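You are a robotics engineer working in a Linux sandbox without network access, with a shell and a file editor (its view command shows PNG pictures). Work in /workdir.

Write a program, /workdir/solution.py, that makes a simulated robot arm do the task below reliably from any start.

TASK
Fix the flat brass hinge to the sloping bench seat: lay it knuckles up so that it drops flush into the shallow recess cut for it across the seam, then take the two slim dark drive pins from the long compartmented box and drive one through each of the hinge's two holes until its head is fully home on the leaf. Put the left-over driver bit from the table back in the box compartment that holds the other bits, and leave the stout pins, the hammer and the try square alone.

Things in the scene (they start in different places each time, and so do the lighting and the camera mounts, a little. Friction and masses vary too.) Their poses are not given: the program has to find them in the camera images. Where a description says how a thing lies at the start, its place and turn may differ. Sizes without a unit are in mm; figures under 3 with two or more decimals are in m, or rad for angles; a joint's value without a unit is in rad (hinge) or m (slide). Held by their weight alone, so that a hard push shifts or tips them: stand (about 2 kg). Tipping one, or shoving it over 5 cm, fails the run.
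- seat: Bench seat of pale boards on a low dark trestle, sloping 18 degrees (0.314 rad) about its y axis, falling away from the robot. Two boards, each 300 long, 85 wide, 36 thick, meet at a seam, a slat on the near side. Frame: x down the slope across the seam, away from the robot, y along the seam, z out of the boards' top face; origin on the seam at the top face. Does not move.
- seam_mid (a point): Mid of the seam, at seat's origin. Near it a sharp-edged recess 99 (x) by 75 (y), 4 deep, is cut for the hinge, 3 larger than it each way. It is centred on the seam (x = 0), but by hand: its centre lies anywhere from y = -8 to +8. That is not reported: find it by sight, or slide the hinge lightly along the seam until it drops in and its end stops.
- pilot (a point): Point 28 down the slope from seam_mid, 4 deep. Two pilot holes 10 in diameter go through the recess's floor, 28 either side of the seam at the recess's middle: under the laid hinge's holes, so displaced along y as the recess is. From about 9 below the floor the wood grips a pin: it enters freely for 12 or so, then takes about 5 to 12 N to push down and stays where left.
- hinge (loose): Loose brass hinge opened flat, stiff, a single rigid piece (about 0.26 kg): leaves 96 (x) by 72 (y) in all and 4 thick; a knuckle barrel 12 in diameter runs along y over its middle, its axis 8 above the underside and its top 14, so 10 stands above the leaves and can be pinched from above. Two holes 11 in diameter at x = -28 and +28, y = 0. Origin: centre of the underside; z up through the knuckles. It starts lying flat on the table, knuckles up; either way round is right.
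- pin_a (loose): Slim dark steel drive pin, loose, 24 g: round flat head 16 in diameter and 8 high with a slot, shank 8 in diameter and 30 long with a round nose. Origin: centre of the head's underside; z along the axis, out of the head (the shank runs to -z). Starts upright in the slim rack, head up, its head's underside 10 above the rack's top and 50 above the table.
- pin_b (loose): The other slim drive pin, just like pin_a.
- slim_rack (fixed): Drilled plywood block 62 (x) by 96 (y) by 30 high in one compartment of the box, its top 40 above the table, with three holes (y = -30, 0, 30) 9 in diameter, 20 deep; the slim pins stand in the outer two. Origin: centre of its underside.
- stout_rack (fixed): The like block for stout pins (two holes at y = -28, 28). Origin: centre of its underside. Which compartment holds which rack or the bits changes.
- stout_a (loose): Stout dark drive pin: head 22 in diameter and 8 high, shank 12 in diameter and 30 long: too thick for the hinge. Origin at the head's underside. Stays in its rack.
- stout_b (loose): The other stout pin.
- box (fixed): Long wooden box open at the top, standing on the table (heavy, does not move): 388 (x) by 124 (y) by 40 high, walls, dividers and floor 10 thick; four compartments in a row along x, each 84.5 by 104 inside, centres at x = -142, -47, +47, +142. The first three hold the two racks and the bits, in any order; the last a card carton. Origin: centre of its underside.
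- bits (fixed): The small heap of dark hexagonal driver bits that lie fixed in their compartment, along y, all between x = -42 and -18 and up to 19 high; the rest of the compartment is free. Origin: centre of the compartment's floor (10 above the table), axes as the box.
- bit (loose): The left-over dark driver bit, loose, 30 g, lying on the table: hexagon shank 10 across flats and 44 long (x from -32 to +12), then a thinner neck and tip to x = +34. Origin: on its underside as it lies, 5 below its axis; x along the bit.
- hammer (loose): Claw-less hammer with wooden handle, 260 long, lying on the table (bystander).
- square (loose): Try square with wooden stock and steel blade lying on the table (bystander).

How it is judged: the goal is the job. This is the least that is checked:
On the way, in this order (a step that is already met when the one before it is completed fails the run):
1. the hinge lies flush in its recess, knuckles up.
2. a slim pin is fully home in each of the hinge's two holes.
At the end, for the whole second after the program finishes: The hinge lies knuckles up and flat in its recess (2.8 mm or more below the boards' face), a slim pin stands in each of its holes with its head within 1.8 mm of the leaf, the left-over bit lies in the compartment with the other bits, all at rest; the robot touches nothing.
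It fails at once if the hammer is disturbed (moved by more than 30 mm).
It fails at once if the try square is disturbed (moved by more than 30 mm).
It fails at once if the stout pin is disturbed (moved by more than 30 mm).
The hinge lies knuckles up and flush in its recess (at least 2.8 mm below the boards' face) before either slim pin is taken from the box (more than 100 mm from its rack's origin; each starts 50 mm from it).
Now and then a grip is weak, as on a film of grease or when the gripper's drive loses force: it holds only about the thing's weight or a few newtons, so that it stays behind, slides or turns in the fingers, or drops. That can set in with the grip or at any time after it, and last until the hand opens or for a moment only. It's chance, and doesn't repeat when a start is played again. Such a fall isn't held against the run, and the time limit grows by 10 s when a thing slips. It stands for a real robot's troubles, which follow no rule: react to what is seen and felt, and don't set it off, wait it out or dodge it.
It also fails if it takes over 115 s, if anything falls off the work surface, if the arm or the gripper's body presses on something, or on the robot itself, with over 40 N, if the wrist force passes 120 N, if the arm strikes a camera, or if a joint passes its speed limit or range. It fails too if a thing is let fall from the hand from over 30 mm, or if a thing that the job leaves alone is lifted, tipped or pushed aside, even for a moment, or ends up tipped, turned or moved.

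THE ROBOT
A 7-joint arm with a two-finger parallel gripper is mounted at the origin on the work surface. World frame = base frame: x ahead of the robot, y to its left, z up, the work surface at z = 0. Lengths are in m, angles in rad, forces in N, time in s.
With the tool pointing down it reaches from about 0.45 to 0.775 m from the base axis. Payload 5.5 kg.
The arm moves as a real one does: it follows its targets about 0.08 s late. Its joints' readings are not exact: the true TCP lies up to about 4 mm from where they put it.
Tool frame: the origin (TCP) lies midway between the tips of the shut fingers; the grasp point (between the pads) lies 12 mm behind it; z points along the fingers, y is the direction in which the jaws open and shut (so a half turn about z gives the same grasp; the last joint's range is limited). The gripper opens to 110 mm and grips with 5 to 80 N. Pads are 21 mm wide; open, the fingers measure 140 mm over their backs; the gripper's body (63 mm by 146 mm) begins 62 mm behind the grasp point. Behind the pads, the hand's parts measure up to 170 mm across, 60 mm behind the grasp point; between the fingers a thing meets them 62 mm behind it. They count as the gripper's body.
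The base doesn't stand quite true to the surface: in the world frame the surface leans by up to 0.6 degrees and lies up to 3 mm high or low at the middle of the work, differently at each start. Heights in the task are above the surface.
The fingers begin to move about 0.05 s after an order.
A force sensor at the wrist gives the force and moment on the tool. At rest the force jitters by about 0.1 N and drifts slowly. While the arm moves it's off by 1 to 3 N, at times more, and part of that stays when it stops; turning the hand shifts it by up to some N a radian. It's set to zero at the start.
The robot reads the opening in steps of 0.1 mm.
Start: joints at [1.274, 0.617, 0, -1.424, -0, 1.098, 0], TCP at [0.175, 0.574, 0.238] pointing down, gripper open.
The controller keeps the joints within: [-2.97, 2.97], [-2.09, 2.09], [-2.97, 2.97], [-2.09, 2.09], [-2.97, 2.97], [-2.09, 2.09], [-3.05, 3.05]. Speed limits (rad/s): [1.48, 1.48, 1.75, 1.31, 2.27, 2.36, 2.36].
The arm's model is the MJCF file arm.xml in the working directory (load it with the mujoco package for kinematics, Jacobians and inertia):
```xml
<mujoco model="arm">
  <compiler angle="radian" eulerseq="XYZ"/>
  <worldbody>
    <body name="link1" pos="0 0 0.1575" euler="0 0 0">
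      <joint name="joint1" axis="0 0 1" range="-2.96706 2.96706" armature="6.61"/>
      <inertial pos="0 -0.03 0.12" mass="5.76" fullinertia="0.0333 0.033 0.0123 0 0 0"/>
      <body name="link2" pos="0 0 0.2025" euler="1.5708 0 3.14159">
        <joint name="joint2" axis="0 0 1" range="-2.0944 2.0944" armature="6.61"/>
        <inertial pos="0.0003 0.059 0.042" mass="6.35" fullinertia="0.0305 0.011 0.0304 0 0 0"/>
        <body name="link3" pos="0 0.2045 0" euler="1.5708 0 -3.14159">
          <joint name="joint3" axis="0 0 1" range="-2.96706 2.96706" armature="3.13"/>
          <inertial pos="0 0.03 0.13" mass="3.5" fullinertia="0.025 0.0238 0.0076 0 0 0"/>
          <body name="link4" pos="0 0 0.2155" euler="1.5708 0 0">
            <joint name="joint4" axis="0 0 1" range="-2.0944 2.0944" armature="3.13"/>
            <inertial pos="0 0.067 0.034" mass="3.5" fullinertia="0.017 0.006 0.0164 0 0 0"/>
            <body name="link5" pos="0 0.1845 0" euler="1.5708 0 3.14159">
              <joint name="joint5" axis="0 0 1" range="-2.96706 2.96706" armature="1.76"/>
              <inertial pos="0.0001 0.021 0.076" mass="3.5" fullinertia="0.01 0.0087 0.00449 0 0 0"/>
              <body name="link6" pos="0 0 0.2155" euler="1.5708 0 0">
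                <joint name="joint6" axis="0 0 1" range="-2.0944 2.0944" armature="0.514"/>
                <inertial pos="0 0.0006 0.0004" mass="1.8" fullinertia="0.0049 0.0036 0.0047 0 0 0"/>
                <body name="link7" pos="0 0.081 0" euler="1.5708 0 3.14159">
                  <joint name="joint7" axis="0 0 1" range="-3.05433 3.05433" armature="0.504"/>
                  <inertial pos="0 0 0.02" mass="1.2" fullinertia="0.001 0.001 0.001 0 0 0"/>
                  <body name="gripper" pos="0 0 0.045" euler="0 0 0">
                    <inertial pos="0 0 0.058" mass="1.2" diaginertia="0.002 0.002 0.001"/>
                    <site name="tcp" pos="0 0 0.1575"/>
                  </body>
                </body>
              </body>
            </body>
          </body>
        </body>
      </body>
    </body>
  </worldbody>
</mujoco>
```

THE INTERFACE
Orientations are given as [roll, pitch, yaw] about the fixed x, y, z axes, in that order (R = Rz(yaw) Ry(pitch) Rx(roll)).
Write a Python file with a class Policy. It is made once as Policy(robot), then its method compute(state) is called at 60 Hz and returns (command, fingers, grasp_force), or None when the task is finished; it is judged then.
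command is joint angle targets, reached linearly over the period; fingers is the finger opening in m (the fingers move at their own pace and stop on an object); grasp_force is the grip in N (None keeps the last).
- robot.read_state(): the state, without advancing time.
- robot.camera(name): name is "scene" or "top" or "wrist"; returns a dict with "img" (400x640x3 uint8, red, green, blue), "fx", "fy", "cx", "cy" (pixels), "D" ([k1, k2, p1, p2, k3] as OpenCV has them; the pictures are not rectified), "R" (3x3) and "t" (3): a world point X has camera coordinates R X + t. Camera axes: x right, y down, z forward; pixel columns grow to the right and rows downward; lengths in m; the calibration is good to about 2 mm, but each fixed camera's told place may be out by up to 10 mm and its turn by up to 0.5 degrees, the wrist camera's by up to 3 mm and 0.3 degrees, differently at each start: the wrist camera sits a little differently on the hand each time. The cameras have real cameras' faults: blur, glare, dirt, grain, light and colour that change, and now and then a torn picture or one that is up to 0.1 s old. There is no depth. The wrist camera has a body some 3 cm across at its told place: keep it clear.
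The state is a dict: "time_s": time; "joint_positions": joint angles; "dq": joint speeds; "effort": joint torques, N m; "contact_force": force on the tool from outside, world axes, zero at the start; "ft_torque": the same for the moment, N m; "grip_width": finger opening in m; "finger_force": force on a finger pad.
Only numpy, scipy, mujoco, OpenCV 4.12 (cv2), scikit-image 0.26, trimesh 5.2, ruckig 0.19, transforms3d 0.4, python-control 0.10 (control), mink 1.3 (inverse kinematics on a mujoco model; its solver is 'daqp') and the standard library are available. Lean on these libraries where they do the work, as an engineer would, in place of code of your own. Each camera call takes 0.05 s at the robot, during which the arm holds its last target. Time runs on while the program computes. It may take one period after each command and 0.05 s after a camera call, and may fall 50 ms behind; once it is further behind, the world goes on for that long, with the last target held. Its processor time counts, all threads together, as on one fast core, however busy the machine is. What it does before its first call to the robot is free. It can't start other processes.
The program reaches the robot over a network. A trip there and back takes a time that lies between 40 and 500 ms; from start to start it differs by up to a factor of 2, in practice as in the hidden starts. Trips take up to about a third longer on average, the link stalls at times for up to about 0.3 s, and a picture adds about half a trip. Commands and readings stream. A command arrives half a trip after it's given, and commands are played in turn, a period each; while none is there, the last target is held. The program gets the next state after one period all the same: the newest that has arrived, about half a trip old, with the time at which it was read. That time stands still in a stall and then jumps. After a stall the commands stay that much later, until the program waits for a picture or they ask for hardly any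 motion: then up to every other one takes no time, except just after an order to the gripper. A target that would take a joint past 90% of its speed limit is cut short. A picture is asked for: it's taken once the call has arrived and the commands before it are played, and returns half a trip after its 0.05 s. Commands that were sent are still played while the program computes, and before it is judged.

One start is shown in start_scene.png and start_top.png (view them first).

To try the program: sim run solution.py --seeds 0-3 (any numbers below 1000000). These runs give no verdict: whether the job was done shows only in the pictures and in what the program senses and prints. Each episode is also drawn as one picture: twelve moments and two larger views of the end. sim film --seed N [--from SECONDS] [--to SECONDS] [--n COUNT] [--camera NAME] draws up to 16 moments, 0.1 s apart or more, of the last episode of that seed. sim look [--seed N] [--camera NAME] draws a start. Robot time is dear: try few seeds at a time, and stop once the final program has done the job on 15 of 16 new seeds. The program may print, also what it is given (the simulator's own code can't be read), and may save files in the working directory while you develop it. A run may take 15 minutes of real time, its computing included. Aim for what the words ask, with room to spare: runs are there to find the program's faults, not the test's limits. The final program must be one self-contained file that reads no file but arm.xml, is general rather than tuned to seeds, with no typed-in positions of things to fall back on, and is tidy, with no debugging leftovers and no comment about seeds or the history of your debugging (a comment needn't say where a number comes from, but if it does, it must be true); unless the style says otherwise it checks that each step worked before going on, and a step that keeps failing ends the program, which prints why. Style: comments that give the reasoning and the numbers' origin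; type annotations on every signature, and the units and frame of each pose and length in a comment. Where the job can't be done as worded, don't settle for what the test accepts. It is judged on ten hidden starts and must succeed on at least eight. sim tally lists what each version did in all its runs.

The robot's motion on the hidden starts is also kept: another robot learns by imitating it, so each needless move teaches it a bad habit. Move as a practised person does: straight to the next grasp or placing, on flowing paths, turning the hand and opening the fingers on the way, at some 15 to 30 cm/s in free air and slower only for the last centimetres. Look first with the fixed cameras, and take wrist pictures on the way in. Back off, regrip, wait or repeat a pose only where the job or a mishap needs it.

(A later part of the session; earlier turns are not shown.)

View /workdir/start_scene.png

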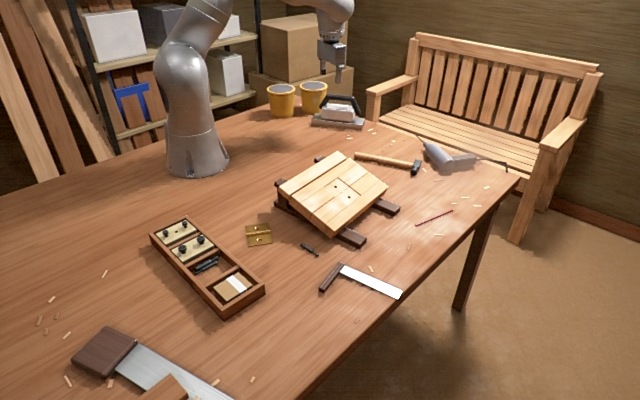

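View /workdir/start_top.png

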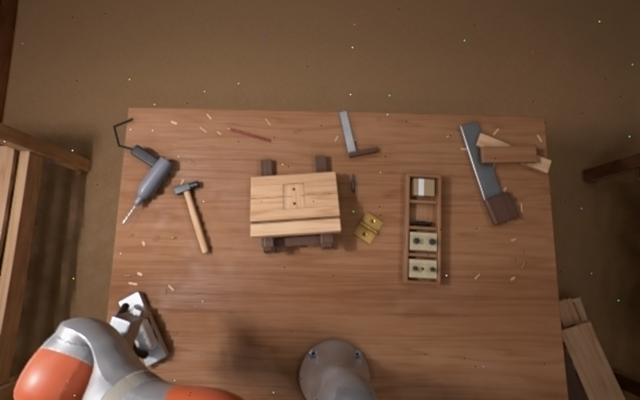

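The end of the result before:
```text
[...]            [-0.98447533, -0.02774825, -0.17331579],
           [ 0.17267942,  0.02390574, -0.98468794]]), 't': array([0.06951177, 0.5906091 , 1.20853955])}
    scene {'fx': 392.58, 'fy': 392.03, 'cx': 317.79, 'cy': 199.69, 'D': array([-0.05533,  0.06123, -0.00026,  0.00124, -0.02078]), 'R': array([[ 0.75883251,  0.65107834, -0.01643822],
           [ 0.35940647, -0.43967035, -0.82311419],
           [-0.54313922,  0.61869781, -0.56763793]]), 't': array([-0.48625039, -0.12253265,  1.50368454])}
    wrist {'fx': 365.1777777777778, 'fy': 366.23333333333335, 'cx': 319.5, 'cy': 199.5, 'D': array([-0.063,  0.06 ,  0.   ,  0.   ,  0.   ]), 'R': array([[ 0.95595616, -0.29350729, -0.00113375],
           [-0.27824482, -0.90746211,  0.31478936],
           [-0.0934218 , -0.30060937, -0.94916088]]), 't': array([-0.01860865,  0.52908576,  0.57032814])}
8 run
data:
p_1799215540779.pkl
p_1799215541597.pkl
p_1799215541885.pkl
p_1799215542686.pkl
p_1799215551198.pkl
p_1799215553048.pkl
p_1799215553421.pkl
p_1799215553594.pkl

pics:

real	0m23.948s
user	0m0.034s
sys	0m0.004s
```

```bash
cd /workdir; cat > v.py <<'E'
import pickle,glob,cv2,numpy as np
def proj(c,P):
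    X=P@c['R'].T+c['t']; x=X[...,0]/X[...,2]; y=X[...,1]/X[...,2]
    k1,k2,p1,p2,k3=c['D']; r=x*x+y*y; g=1+r*(k1+r*(k2+r*k3))
    return np.stack([c['fx']*(x*g+2*p1*x*y+p2*(r+2*x*x))+c['cx'],c['fy']*(y*g+p1*(r+2*y*y)+2*p2*x*y)+c['cy']],-1)
def ortho(c,z=0,res=.0015,x=(.25,.95),y=(-.6,.6)):
    X,Y=np.meshgrid(np.arange(x[1],x[0],-res),np.arange(y[1],y[0],-res),indexing='ij')
    u=proj(c,np.stack([X,Y,0*X+z],-1)).astype('f4')
    return cv2.remap(c['img'],u[...,0],u[...,1],cv2.INTER_CUBIC)
if __name__=="__main__":
  D=[pickle.load(open(f,'rb')) for f in sorted(glob.glob('data/p_*'))]
  o=[ortho(d['top'][0]) for d in D]
  cv2.imwrite('a.png',np.vstack([np.hstack(o[i:i+2]) for i in (0,2,4,6)])[...,::-1])
  o=[d['scene'][0]['img'] for d in D]+[D[0]['wrist'][0]['img']]
  cv2.imwrite('b.png',np.vstack([np.hstack(o[i:i+3]) for i in (0,3,6)])[...,::-1])
  import mujoco
  m=mujoco.MjModel.from_xml_path('arm.xml');d=mujoco.MjData(m);d.qpos[:]=D[0]['st']['joint_positions'];mujoco.mj_forward(m,d)
  R=d.site_xmat[0].reshape(3,3);p=d.site_xpos[0];c=D[0]['wrist'][0]
  print(R,p,R.T@c['R'].T,R.T@(-c['R'].T@c['t']-p))
  for k in('top','scene'):c=D[0][k][0];print(-c['R'].T@c['t'])
E
python v.py
```

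View /workdir/a.png

View /workdir/b.png

```text
[[-2.92459484e-01 -9.56277804e-01  4.61428452e-04]
 [-9.56276591e-01  2.92459848e-01  1.52275172e-03]
 [-1.59112296e-03  4.08995292e-06 -9.99998734e-01]] [0.17548179 0.57379124 0.23750826] [[ 1.09760346e-03  9.48659242e-01  3.16298020e-01]
 [-9.99998762e-01  6.84510978e-04  1.41712690e-03]
 [ 1.12786106e-03 -3.16299184e-01  9.48658819e-01]] [-0.08189386 -0.01978289 -0.13712471]
[0.40943453 0.05274042 1.31757729]
[ 1.24108413 -0.64335964  0.76726932]
```

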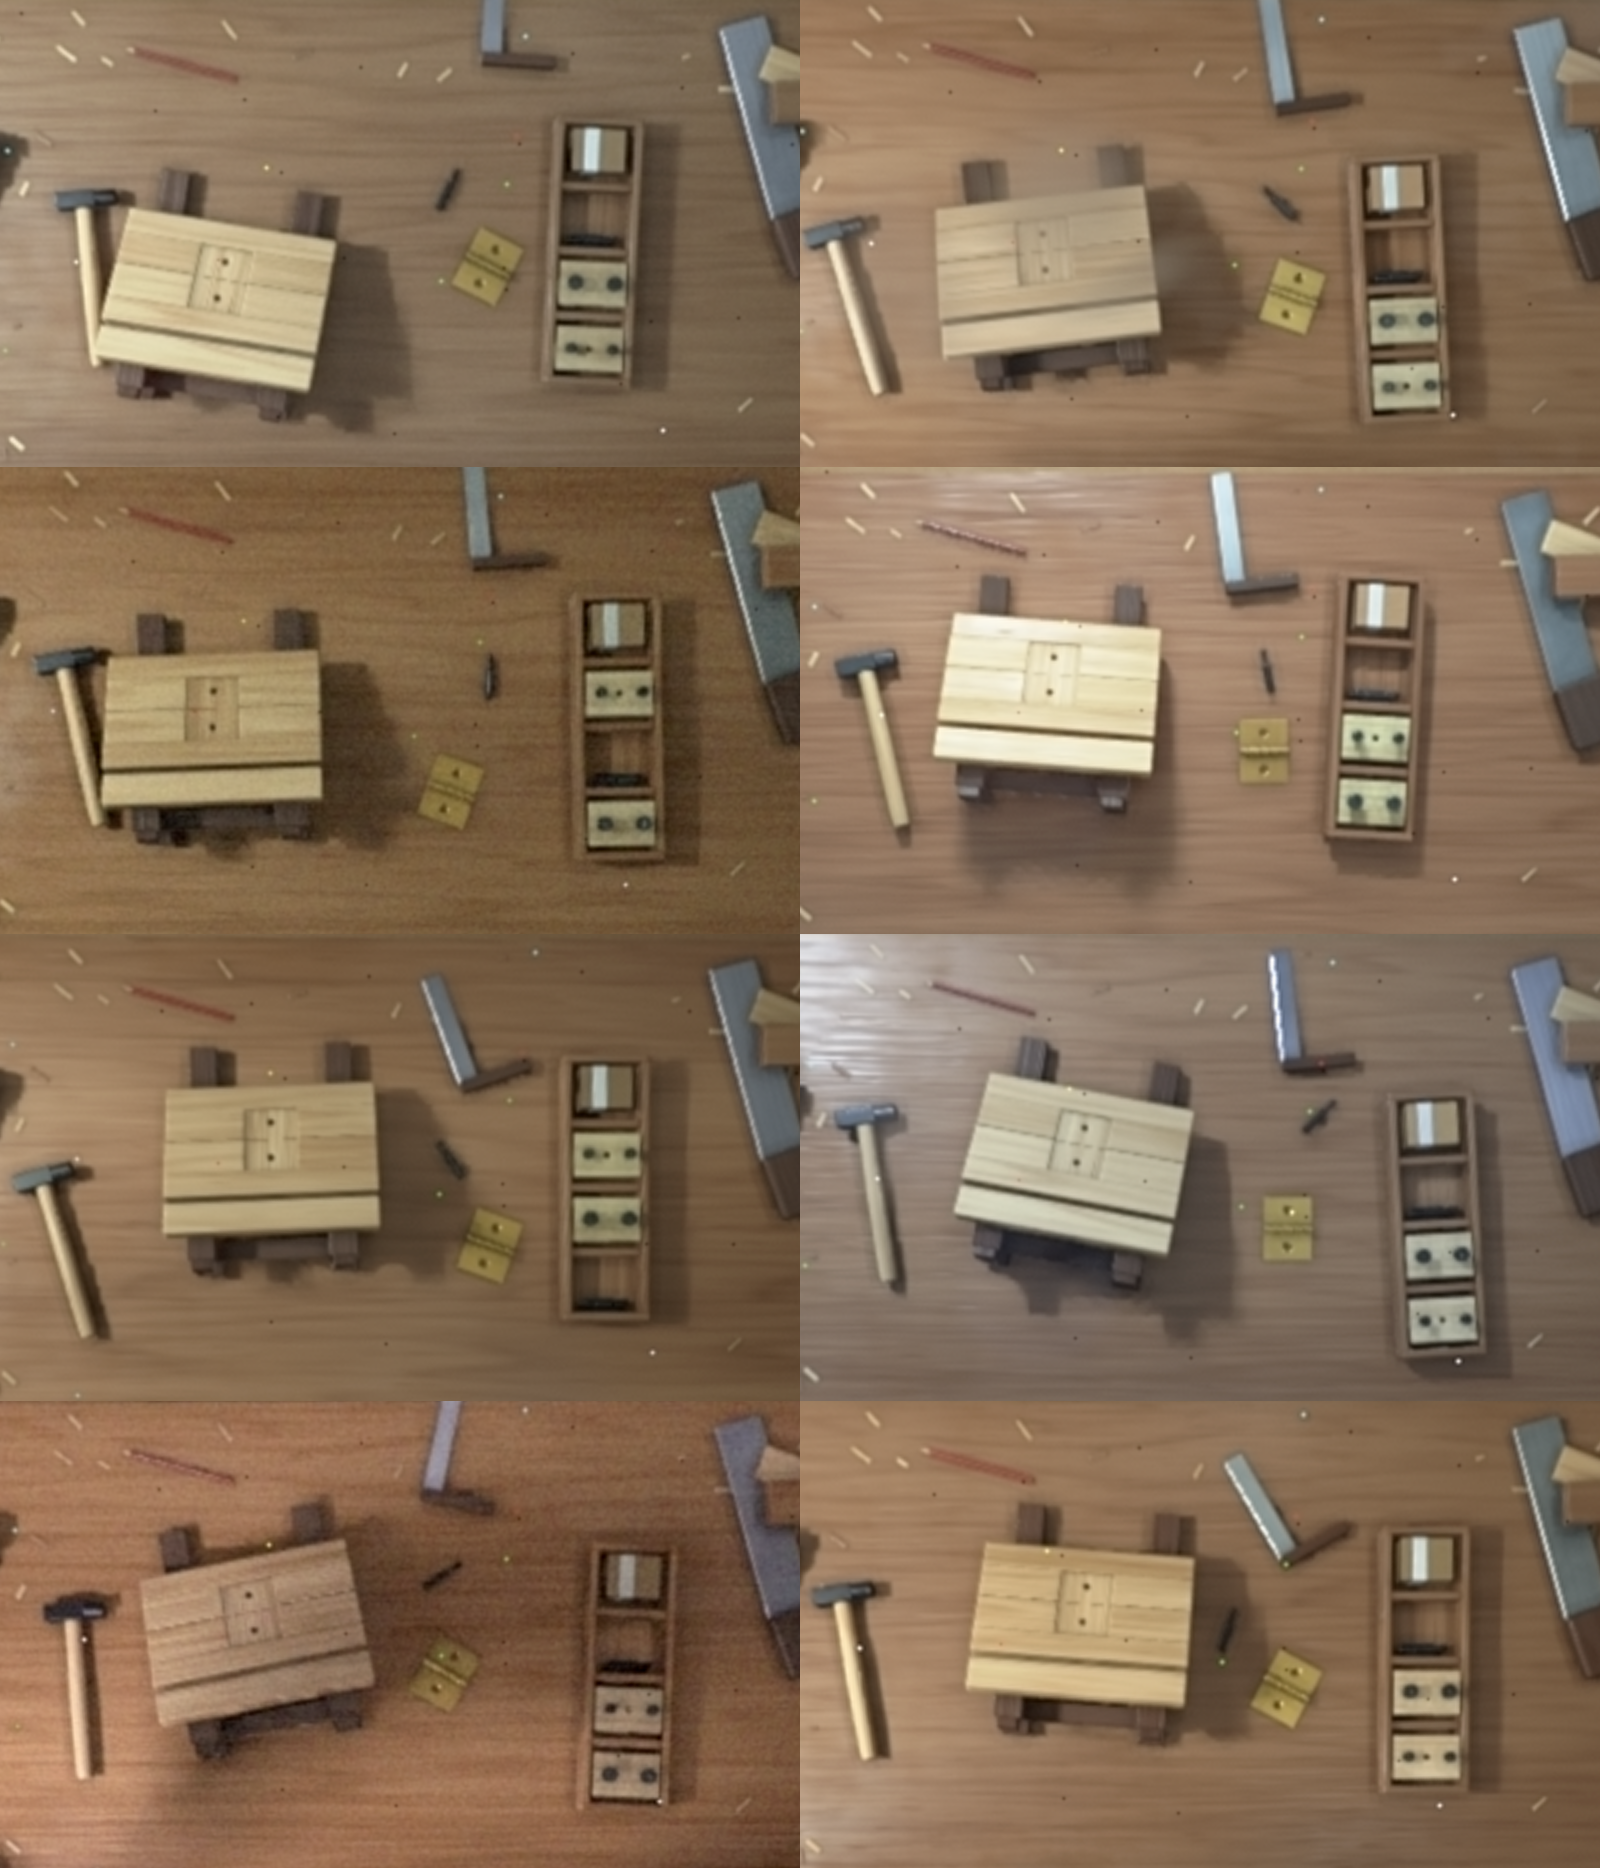

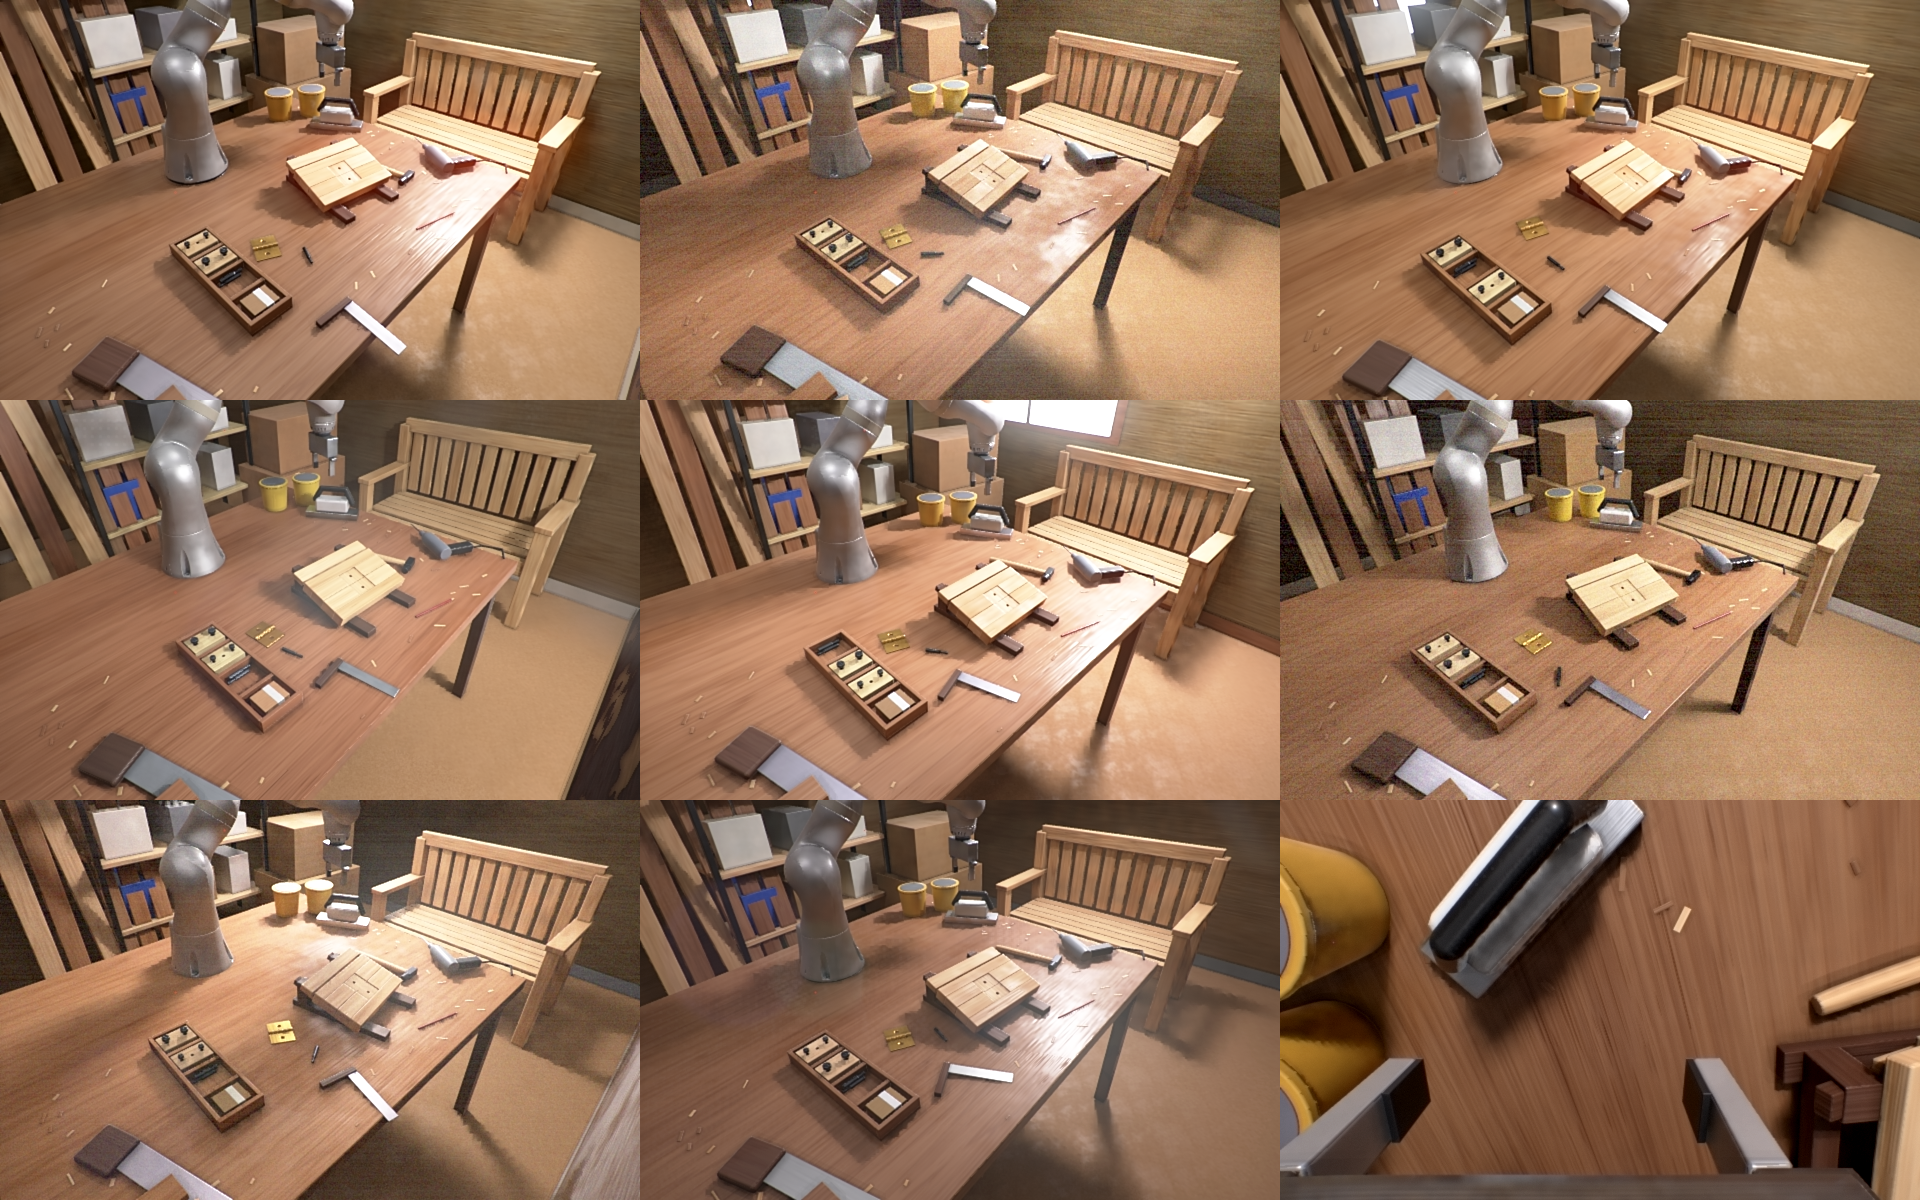

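```bash
cd /workdir; cat > v2.py <<'E'
from v import *
D=[pickle.load(open(f,'rb')) for f in sorted(glob.glob('data/p_*'))]
def holes(c):
    g=cv2.cvtColor(c['img'],cv2.COLOR_RGB2GRAY).astype('f4')
    bg=cv2.medianBlur(g.astype('u1'),9).astype('f4')
    pale=cv2.erode(cv2.medianBlur(g.astype('u1'),15),np.ones((21,21)))
    r=cv2.GaussianBlur(bg-g,(0,0),1)*(pale/255.)**2
    m=np.zeros_like(r); m[150:220,250:380]=1; r*=m; o=[]
    for i in range(2):
        y,x=np.unravel_index(r.argmax(),r.shape); w=np.maximum(r[y-2:y+3,x-2:x+3],0)**2
        o.append([x+(w.sum(0)@np.arange(-2,3))/w.sum(),y+(w.sum(1)@np.arange(-2,3))/w.sum()]); r[y-4:y+5,x-4:x+5]=0
    return np.mean(o,0),o
from scipy.optimize import least_squares
for d in D:
    a,oa=holes(d['top'][0]);b,ob=holes(d['scene'][0])
    r=least_squares(lambda P:np.r_[proj(d['top'][0],P)-a,proj(d['scene'][0],P)-b],[.6,.2,.1]);print(r.x.round(3),r.fun.round(1))
cv2.imwrite('a.png',np.vstack([cv2.resize(D[3]['top'][0]['img'][140:300,220:460],None,fx=5,fy=5,interpolation=cv2.INTER_CUBIC),cv2.resize(D[3]['scene'][0]['img'][130:290,180:420],None,fx=5,fy=5,interpolation=cv2.INTER_CUBIC)])[...,::-1])
E
python v2.py
```

View /workdir/a.png

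```text
[0.525 0.259 0.068] [-0.1 -0.1 -0.1  0. ]
[0.519 0.228 0.115] [ 1.8  1.9  2.7 -0.4]
[0.548 0.237 0.152] [ 4.8  5.1  7.  -1.3]
[ 0.564  0.297 -0.009] [-1.  -1.1 -1.4  0.3]
[0.537 0.271 0.06 ] [ 2.9  2.8  4.1 -0.6]
[0.556 0.263 0.003] [ 1.9  1.8  2.5 -0.4]
[0.56  0.212 0.171] [ 3.4  3.6  5.1 -0.8]
[0.571 0.229 0.025] [-3.2 -3.6 -4.5  1. ]
```

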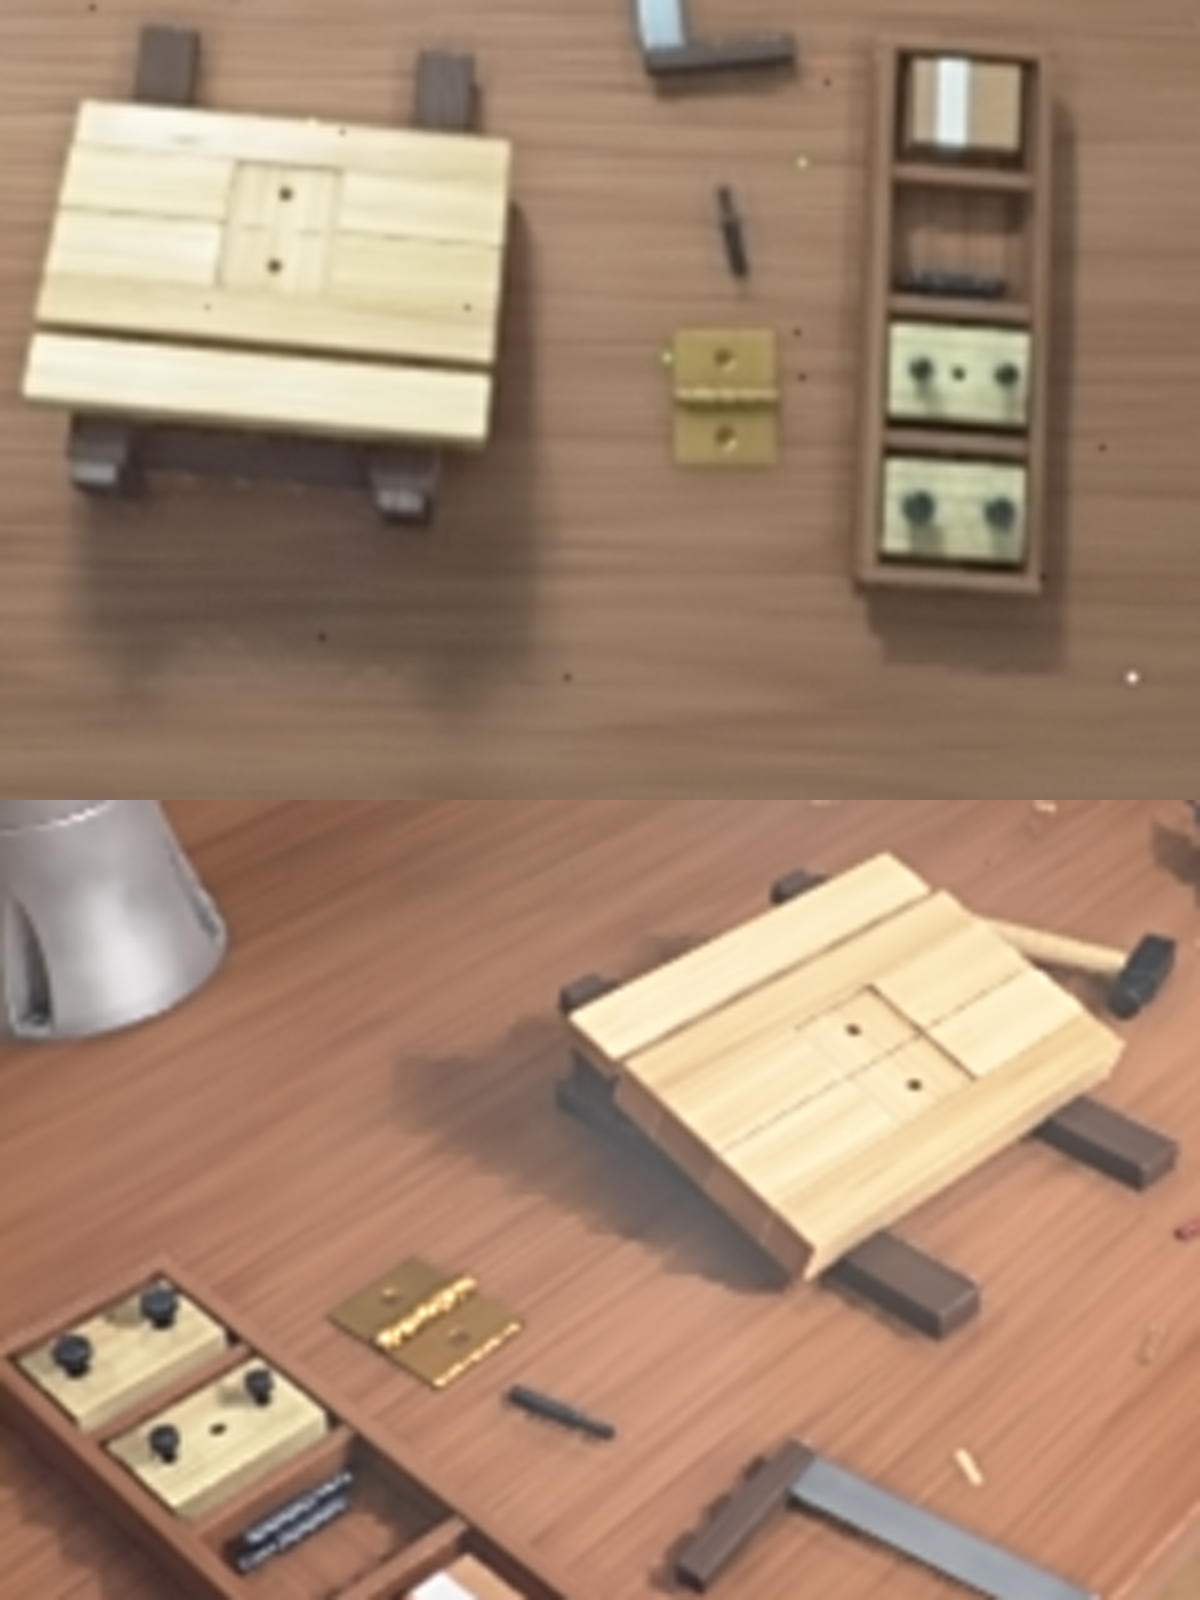

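```bash
cd /workdir; mkdir -p src; cat > src/a_head.py <<'E'
from __future__ import annotations

from collections import deque
from dataclasses import dataclass
from typing import Any, Callable, Generator, Optional, Sequence

import cv2
import mink
import mujoco
import numpy as np
from scipy.ndimage import gaussian_filter1d, map_coordinates
from scipy.optimize import least_squares
from scipy.spatial.transform import Rotation

cv2.setNumThreads(1)  # processor time counts over all threads, so more of them gain nothing

Array = np.ndarray
Command = tuple[Array, float, float]  # joint targets (rad), finger opening (m), grip (N)
Script = Generator[Command, None, Any]  # a piece of the job: yields one command a period

MM = 1e-3
DT = 1 / 60  # s, the command period
SLOPE = 0.314  # rad, the seat's fall about its y axis
SEAT_HEIGHT = 0.105  # m above the table, the seam as the cameras measure it; only seeds the fits


def pose(xyz: Sequence[float] = (0, 0, 0), yaw: float = 0.0, pitch: float = 0.0,
         roll: float = 0.0) -> Array:
    """4x4 pose from a place (m) and R = Rz(yaw) Ry(pitch) Rx(roll) (rad), in the parent frame."""
    out = np.eye(4)
    out[:3, :3] = Rotation.from_euler("xyz", [roll, pitch, yaw]).as_matrix()
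    out[:3, 3] = xyz
    return out


def apply(frame: Array, points: Any) -> Array:
    """Points (m) given in `frame`, expressed in that frame's parent."""
    return np.asarray(points, float) @ frame[:3, :3].T + frame[:3, 3]


def inverse(frame: Array) -> Array:
    """The parent frame as seen from `frame`."""
    return np.linalg.inv(frame)


def shifted(frame: Array, offset: Any) -> Array:
    """`frame` moved by `offset` (m, along its parent's axes) without turning."""
    out = frame.copy()
    out[:3, 3] += offset
    return out


def yaw_of(frame: Array) -> float:
    """Heading (rad) of the frame's x axis about the parent's z."""
    return float(np.arctan2(frame[1, 0], frame[0, 0]))


def nearest_half_turn(angle: float, to: float) -> float:
    """`angle` (rad) changed by whole half turns so as to lie closest to `to`."""
    return to + (angle - to + np.pi / 2) % np.pi - np.pi / 2


E
cat > src/b_view.py <<'E'
class View:
    """One picture with its lens model and `frame`, the camera's pose in the world (m)."""

    def __init__(self, shot: dict, frame: Optional[Array] = None) -> None:
        self.shot = shot
        if frame is None:
            frame = np.eye(4)
            frame[:3, :3], frame[:3, 3] = shot["R"].T, -shot["R"].T @ shot["t"]
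        self.frame = frame
        # In logarithms a change of light is an offset, which contrasts do not feel.
        self.log = np.log(shot["img"].astype(np.float32) + 8)

    def project(self, points: Array) -> Array:
        """Pixels (column, row) of world points (m); any leading shape."""
        local = (points - self.frame[:3, 3]) @ self.frame[:3, :3]
        depth = np.maximum(local[..., 2], 0.01)
        x, y = local[..., 0] / depth, local[..., 1] / depth
        k1, k2, p1, p2, k3 = self.shot["D"]
        r2 = np.minimum(x * x + y * y, 1.5)  # the polynomial means nothing outside the picture
        gain = 1 + r2 * (k1 + r2 * (k2 + r2 * k3))
        u = x * gain + 2 * p1 * x * y + p2 * (r2 + 2 * x * x)
        v = y * gain + 2 * p2 * x * y + p1 * (r2 + 2 * y * y)
        return np.stack([self.shot["fx"] * u + self.shot["cx"],
                         self.shot["fy"] * v + self.shot["cy"]], -1)

    def sample(self, pixels: Array) -> Array:
        """Log colours at a 2-d grid of pixels."""
        return cv2.remap(self.log, pixels.astype(np.float32), None, cv2.INTER_LINEAR,
                         borderMode=cv2.BORDER_REPLICATE)


class Plan:
    """A picture redrawn to scale on the x-y plane of `frame` (world), rows along x."""

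    def __init__(self, view: View, frame: Array, half: tuple[float, float], step: float) -> None:
        """`half`: half the extent in x and y (m); `step`: the size of a cell (m)."""
        self.frame, self.step = frame, step
        x, y = np.meshgrid(*(np.arange(-h, h, step) for h in half), indexing="ij")
        self.points = apply(frame, np.stack([x, y, 0 * x], -1))
        log = view.sample(view.project(self.points))
        self.light = np.ascontiguousarray(log[..., 1])
        self.brass = 2 * log[..., 1] - log[..., 0] - log[..., 2]  # yellow, unlike any of the woods

    def outside(self, frame: Array, half: tuple[float, float]) -> Array:
        """Which cells lie off a rectangle of half sizes `half` (m) centred in `frame` (world)."""
        return (np.abs(apply(inverse(frame), self.points)[..., :2]) > half).any(-1)

    def search(self, image: Array, stencils: Stencils, allowed: Any = True) -> tuple[Array, float]:
        """World pose and score of the best match of any turn of a stencil to `image`."""
        best = (-np.inf, 0.0, (0, 0))
        for yaw, stencil in stencils:
            score = np.where(allowed, cv2.filter2D(image, -1, stencil), -np.inf)
            cell = np.unravel_index(score.argmax(), score.shape)
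            best = max(best, (float(score[cell]), yaw, cell))
        found = self.frame @ pose(yaw=best[1])
        found[:3, 3] = self.points[best[2]]
        return found, best[0]


Stencils = list[tuple[float, Array]]  # (turn in rad, weights per cell)
Patch = tuple[float, float, float, float, float]  # centre x, y, size x, y (mm), weight


def stencils(patches: Sequence[Patch], step: float, degrees: Sequence[float]) -> Stencils:
    """Contrast filters: patches painted in turn, scaled to give mean(plus) - mean(minus)."""
    reach = max(np.hypot(abs(x) + w / 2, abs(y) + h / 2) for x, y, w, h, _ in patches)
    cell = step / MM
    axis = np.arange(-np.ceil(reach / cell), np.ceil(reach / cell) + 1) * cell
    gx, gy = np.meshgrid(axis, axis, indexing="ij")
    out = []
    for yaw in np.radians(degrees):
        u, v = np.cos(yaw) * gx + np.sin(yaw) * gy, np.cos(yaw) * gy - np.sin(yaw) * gx
        paint = np.zeros_like(u)
        for x, y, w, h, weight in patches:
            inside = np.minimum(w / 2 - abs(u - x), h / 2 - abs(v - y))
            paint += np.clip(inside / cell + 0.5, 0, 1) * (weight - paint)
        plus, minus = np.maximum(paint, 0), np.maximum(-paint, 0)
        out.append((float(yaw), (plus / plus.sum() - minus / minus.sum()).astype(np.float32)))
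    return out


E
cat > src/c_top.py <<'E'
COMPARTMENTS = (-142 * MM, -47 * MM, 47 * MM)  # box x of those that hold racks or bits


@dataclass
class Layout:
    """Where things are: world poses (m), with the origins and axes that the task gives."""
    seat: Array
    hinge: Array
    bit: Array
    racks: list[Array]  # the racks' top faces, the likelier slim one first
    tray: Array  # the bits' compartment, at the height of the box's rim


class Survey:
    """Finds everything to within about 2 cm in a picture from the top camera."""

    STEP = 3 * MM  # about one of its pixels on the table

    def __init__(self) -> None:
        some, every = np.arange(-30, 31, 2.0), np.arange(-90, 90, 6.0)
        # The boards and the slat with the dark gap between, foreshortened by the slope.
        self.seat = stencils([(-25, 0, 240, 330, -1), (-25, 0, 210, 300, 0.2), (-25, 0, 170, 260, 0),
                              (-85, 0, 8, 300, -2)], self.STEP, some)
        self.hinge = stencils([(0, 0, 120, 96, -1), (0, 0, 96, 72, 1)], self.STEP, every)
        self.bit = stencils([(0, 0, 90, 34, 1), (0, 0, 72, 16, 0), (0, 0, 64, 9, -1)], self.STEP, every)
        # Pale racks and carton, each in a dark gap; one pattern for each place of the bits.
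        self.boxes = []
        for tray in COMPARTMENTS:
            patches = [(142, 0, 84, 104, -1), (142, 0, 62, 80, 1), (tray / MM, 0, 84, 104, -0.3),
                       (tray / MM - 30, 0, 22, 70, -2)]
            for x in (c / MM for c in COMPARTMENTS if c != tray):
                patches += [(x, 0, 84, 104, -1), (x, 0, 62, 96, 1), (x, -29, 18, 18, -2), (x, 29, 18, 18, -2)]
            self.boxes.append(stencils(patches, self.STEP, np.arange(-20, 21, 2.0)))

    def plan(self, view: View, height: float) -> Plan:
        """All that the arm can reach ahead of it, at `height` (m) above the table."""
        return Plan(view, pose((0.6, 0, height)), (0.33, 0.6), self.STEP)

    def layout(self, view: View) -> tuple[Layout, bool]:
        """The layout, and whether every thing stood out clearly."""
        plan = self.plan(view, SEAT_HEIGHT)
        seat, seat_score = plan.search(plan.light, self.seat)
        seat = seat @ pose(pitch=SLOPE)

        plan = self.plan(view, 40 * MM)
        matches = [plan.search(plan.light, s, plan.outside(seat, (0.15, 0.2))) for s in self.boxes]
        which = int(np.argmax([score for _, score in matches]))
        box, box_score = matches[which]
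        racks = [box @ pose((x, 0, 0)) for i, x in enumerate(COMPARTMENTS) if i != which]
        racks.sort(key=lambda rack: -self.slimness(view, rack))

        plan = self.plan(view, 5 * MM)
        free = plan.outside(box, (0.21, 0.08)) & plan.outside(seat, (0.19, 0.165))
        hinge, hinge_score = plan.search(plan.brass, self.hinge, free)
        bit, bit_score = self.find_bit(plan, free & plan.outside(hinge, (0.048, 0.036)))
        self.scores = (seat_score, box_score, hinge_score, bit_score, [self.slimness(view, r) for r in racks])
        clear = min(seat_score, box_score, hinge_score, bit_score) > 0.15
        return Layout(seat, hinge, bit, racks, box @ pose((COMPARTMENTS[which], 0, 0))), clear

    def find_bit(self, plan: Plan, allowed: Array) -> tuple[Array, float]:
        """World pose and score of the bit: dark, narrow and short, unlike the tools and shadows."""
        red = plan.light
        narrow = cv2.morphologyEx(red, cv2.MORPH_BLACKHAT, np.ones((6, 6), np.uint8))
        reach = np.hypot(plan.points[..., 0], plan.points[..., 1])
        return plan.search(-narrow, self.bit, allowed & (reach > 0.4) & (reach < 0.82))

    @staticmethod
    def slimness(view: View, rack: Array) -> float:
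        """High for a rack (world pose of its top) with an empty middle hole and small heads."""
        light = Plan(view, rack, (0.024, 0.045), 1.5 * MM).light
        dark = np.percentile(light, 80) - light
        return float(dark[10:22, 25:36].max() - 2 * np.maximum(dark, 0).mean())


E
cat > t1.py <<'E'
exec(''.join(open('src/'+f).read() for f in ('a_head.py','b_view.py','c_top.py')))
import pickle,glob,time
D=[pickle.load(open(f,'rb')) for f in sorted(glob.glob('data/p_*'))]
S=Survey();o=[]
for d in D:
    v=View(d['top'][0]);t=time.time();L,ok=S.layout(v);print(round(time.time()-t,2),np.round(S.scores[:4],2),np.round(S.scores[4],2), L.seat[:2,3],L.hinge[:2,3],L.bit[:2,3],L.tray[:2,3])
    im=cv2.resize(v.shot['img'],None,fx=3,fy=3,interpolation=cv2.INTER_CUBIC)
    for T,(a,b) in ((L.seat,(85,150)),(L.hinge,(48,36)),(L.bit,(33,6)),(L.racks[0],(31,48)),(L.tray,(42,52))):
        u=(v.project(apply(T,np.array([[a,b,0],[a,-b,0],[-a,-b,0],[-a,b,0]])*MM))+.5)*3
        cv2.polylines(im,[u.astype('i4')],True,(0,255,0))
    o.append(im[400:900,600:1400])
cv2.imwrite('a.png',np.vstack([np.hstack(o[i:i+2]) for i in (0,2,4,6)])[...,::-1])
E
sed -i 's/^exec(.*/exec("".join(open("src\/"+f).read() for f in ("a_head.py","b_view.py","c_top.py")))/' t1.py; python t1.py
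```

View /workdir/a.png

```text
3.66 [0.63 0.73 0.19 0.52] [ 0.47 -0.24] [0.522 0.255] [ 0.549 -0.129] [0.516 0.444] [ 0.61697137 -0.28364028]
3.42 [0.39 0.73 0.2  0.27] [ 0.47 -0.11] [0.561 0.222] [ 0.504 -0.138] [ 0.642 -0.12 ] [ 0.56288551 -0.28772145]
3.61 [0.71 0.82 0.19 0.85] [ 0.5  -0.12] [0.573 0.267] [ 0.465 -0.078] [0.513 0.453] [ 0.51102863 -0.31964028]
3.75 [0.58 0.76 0.2  0.41] [ 0.28 -0.41] [0.624 0.213] [ 0.522 -0.093] [ 0.642 -0.099] [ 0.63497137 -0.25664028]
4.29 [0.47 0.78 0.23 0.35] [ 0.48 -0.24] [0.627 0.186] [ 0.483 -0.132] [0.483 0.486] [ 0.425 -0.3  ]
4.18 [0.59 0.81 0.22 0.45] [ 0.25 -0.23] [0.618 0.171] [ 0.51  -0.132] [0.489 0.456] [ 0.55988551 -0.33872145]
3.46 [0.45 0.84 0.21 0.53] [ 0.06 -0.24] [0.612 0.213] [ 0.54  -0.063] [ 0.687 -0.063] [ 0.57797137 -0.33464028]
3.66 [0.47 0.78 0.23 0.35] [ 0.43 -0.16] [0.624 0.165] [ 0.519 -0.129] [ 0.606 -0.042] [ 0.605 -0.327]
```

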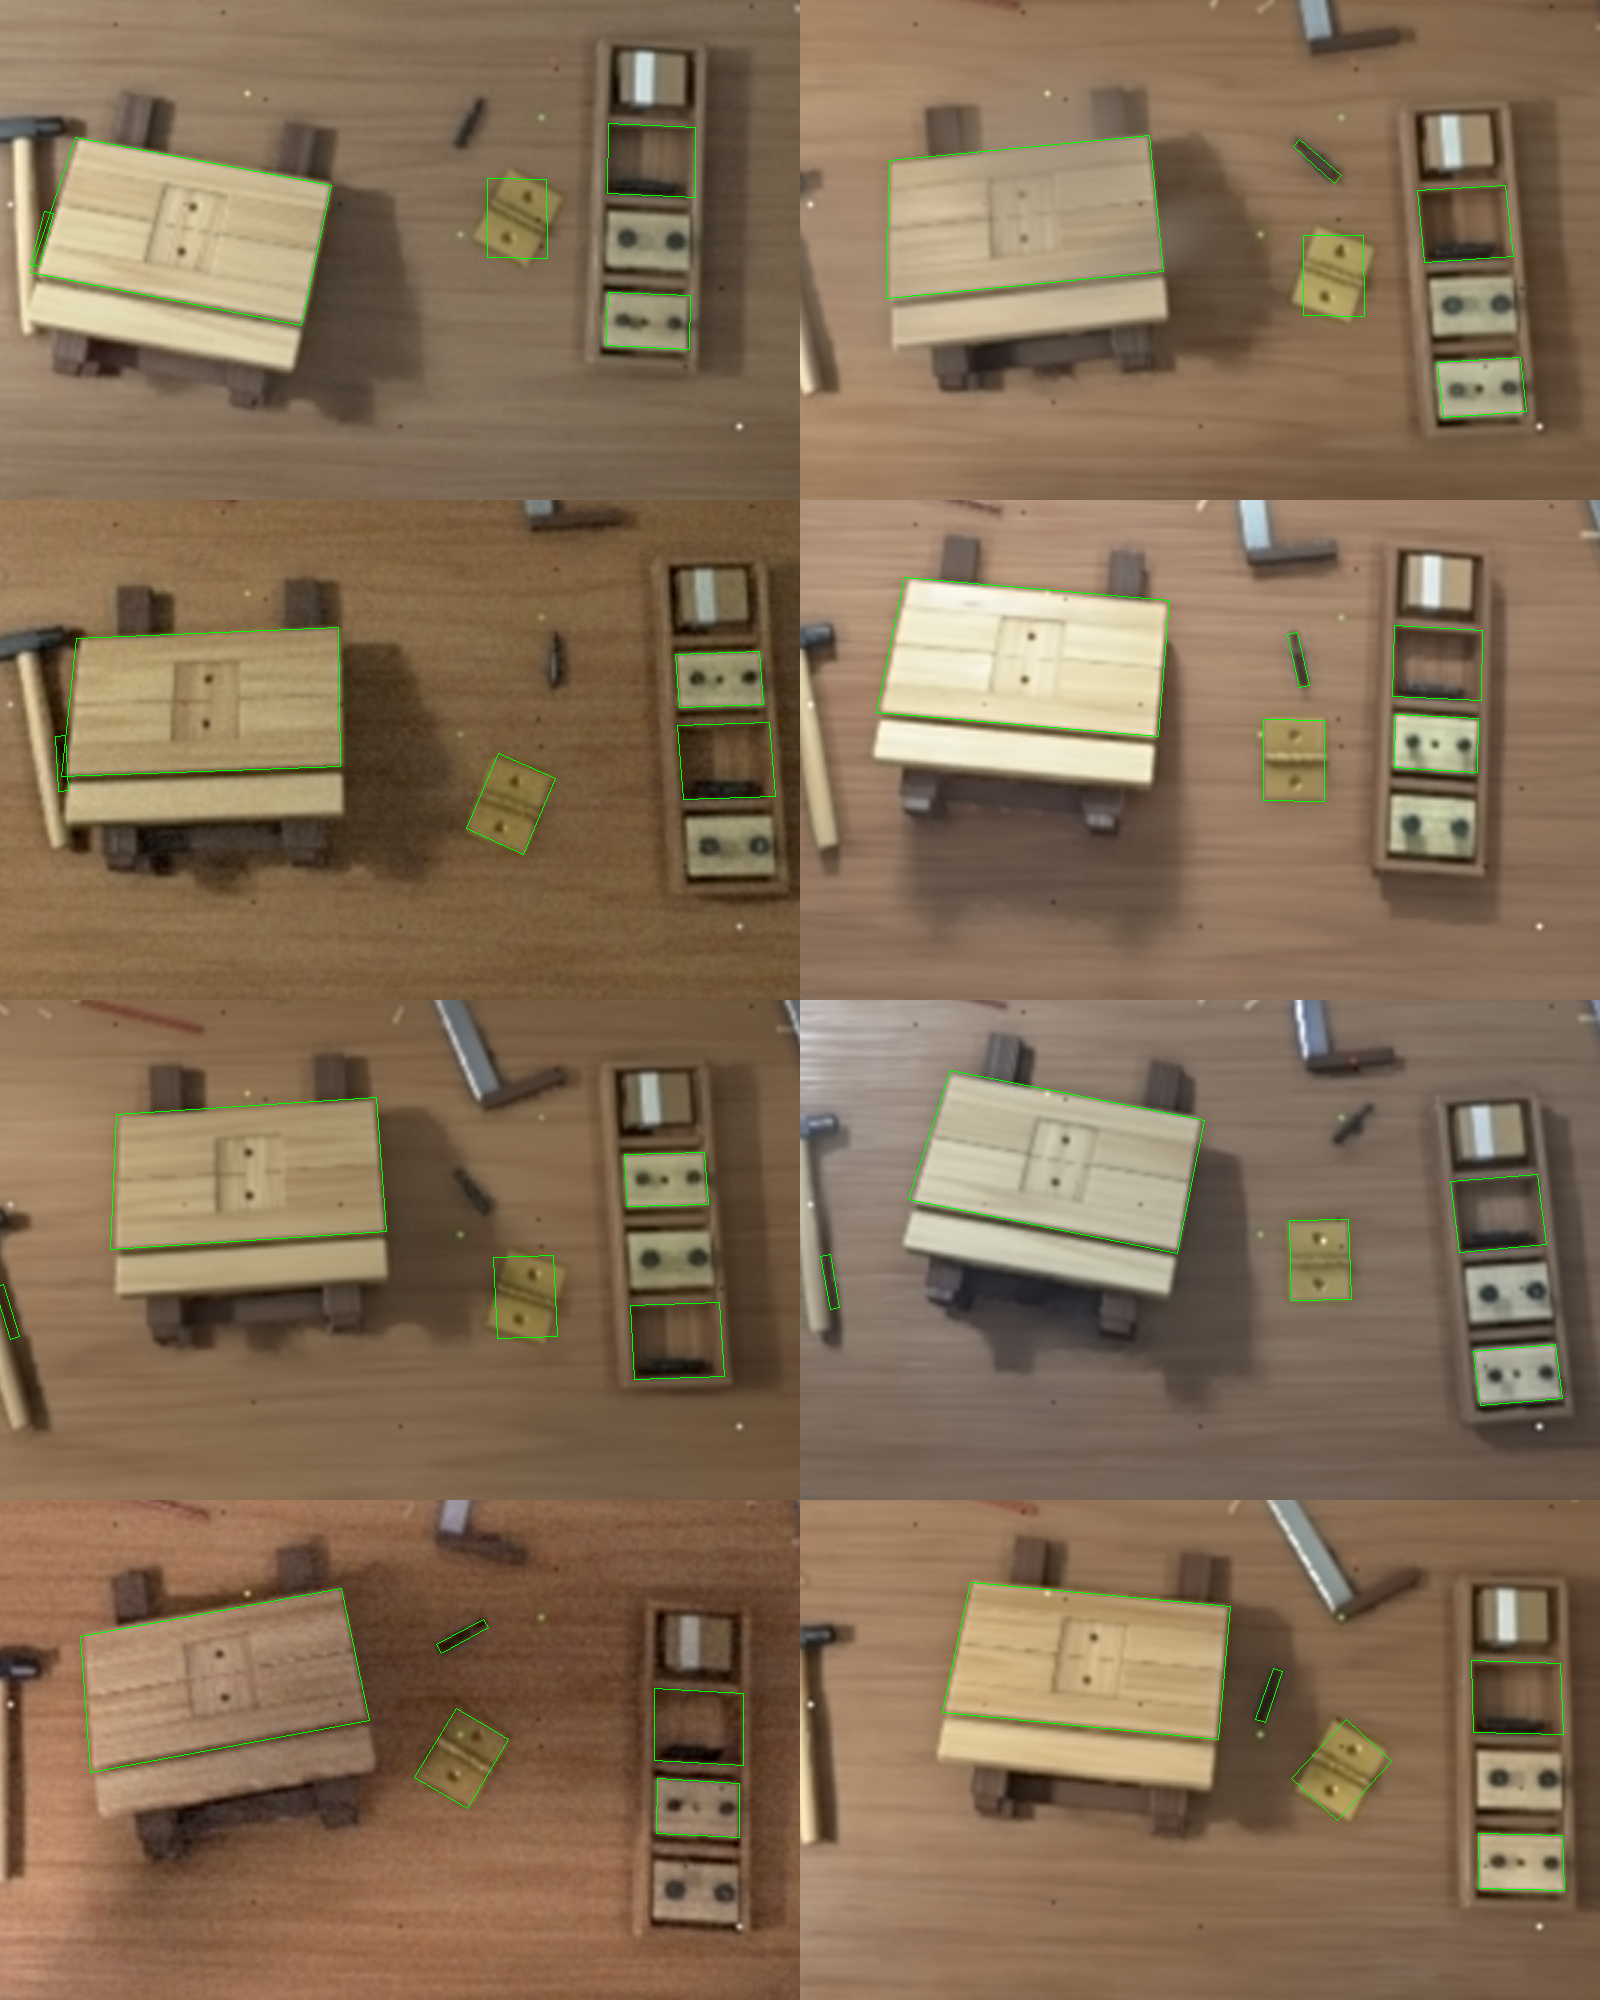

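```bash
cd /workdir; time sim look --seed 10 --camera top; ls pics; for s in $(seq 11 49); do sim look --seed $s --camera top >/dev/null; done; ls pics | wc -l; python -c "
import cv2,glob;print(cv2.imread(glob.glob('pics/*')[0]).shape)"
```

```text
picture: /workdir/pics/look_1.png
look_1.png
40
(400, 640, 3)

real	0m4.790s
user	0m0.041s
sys	0m0.011s
```

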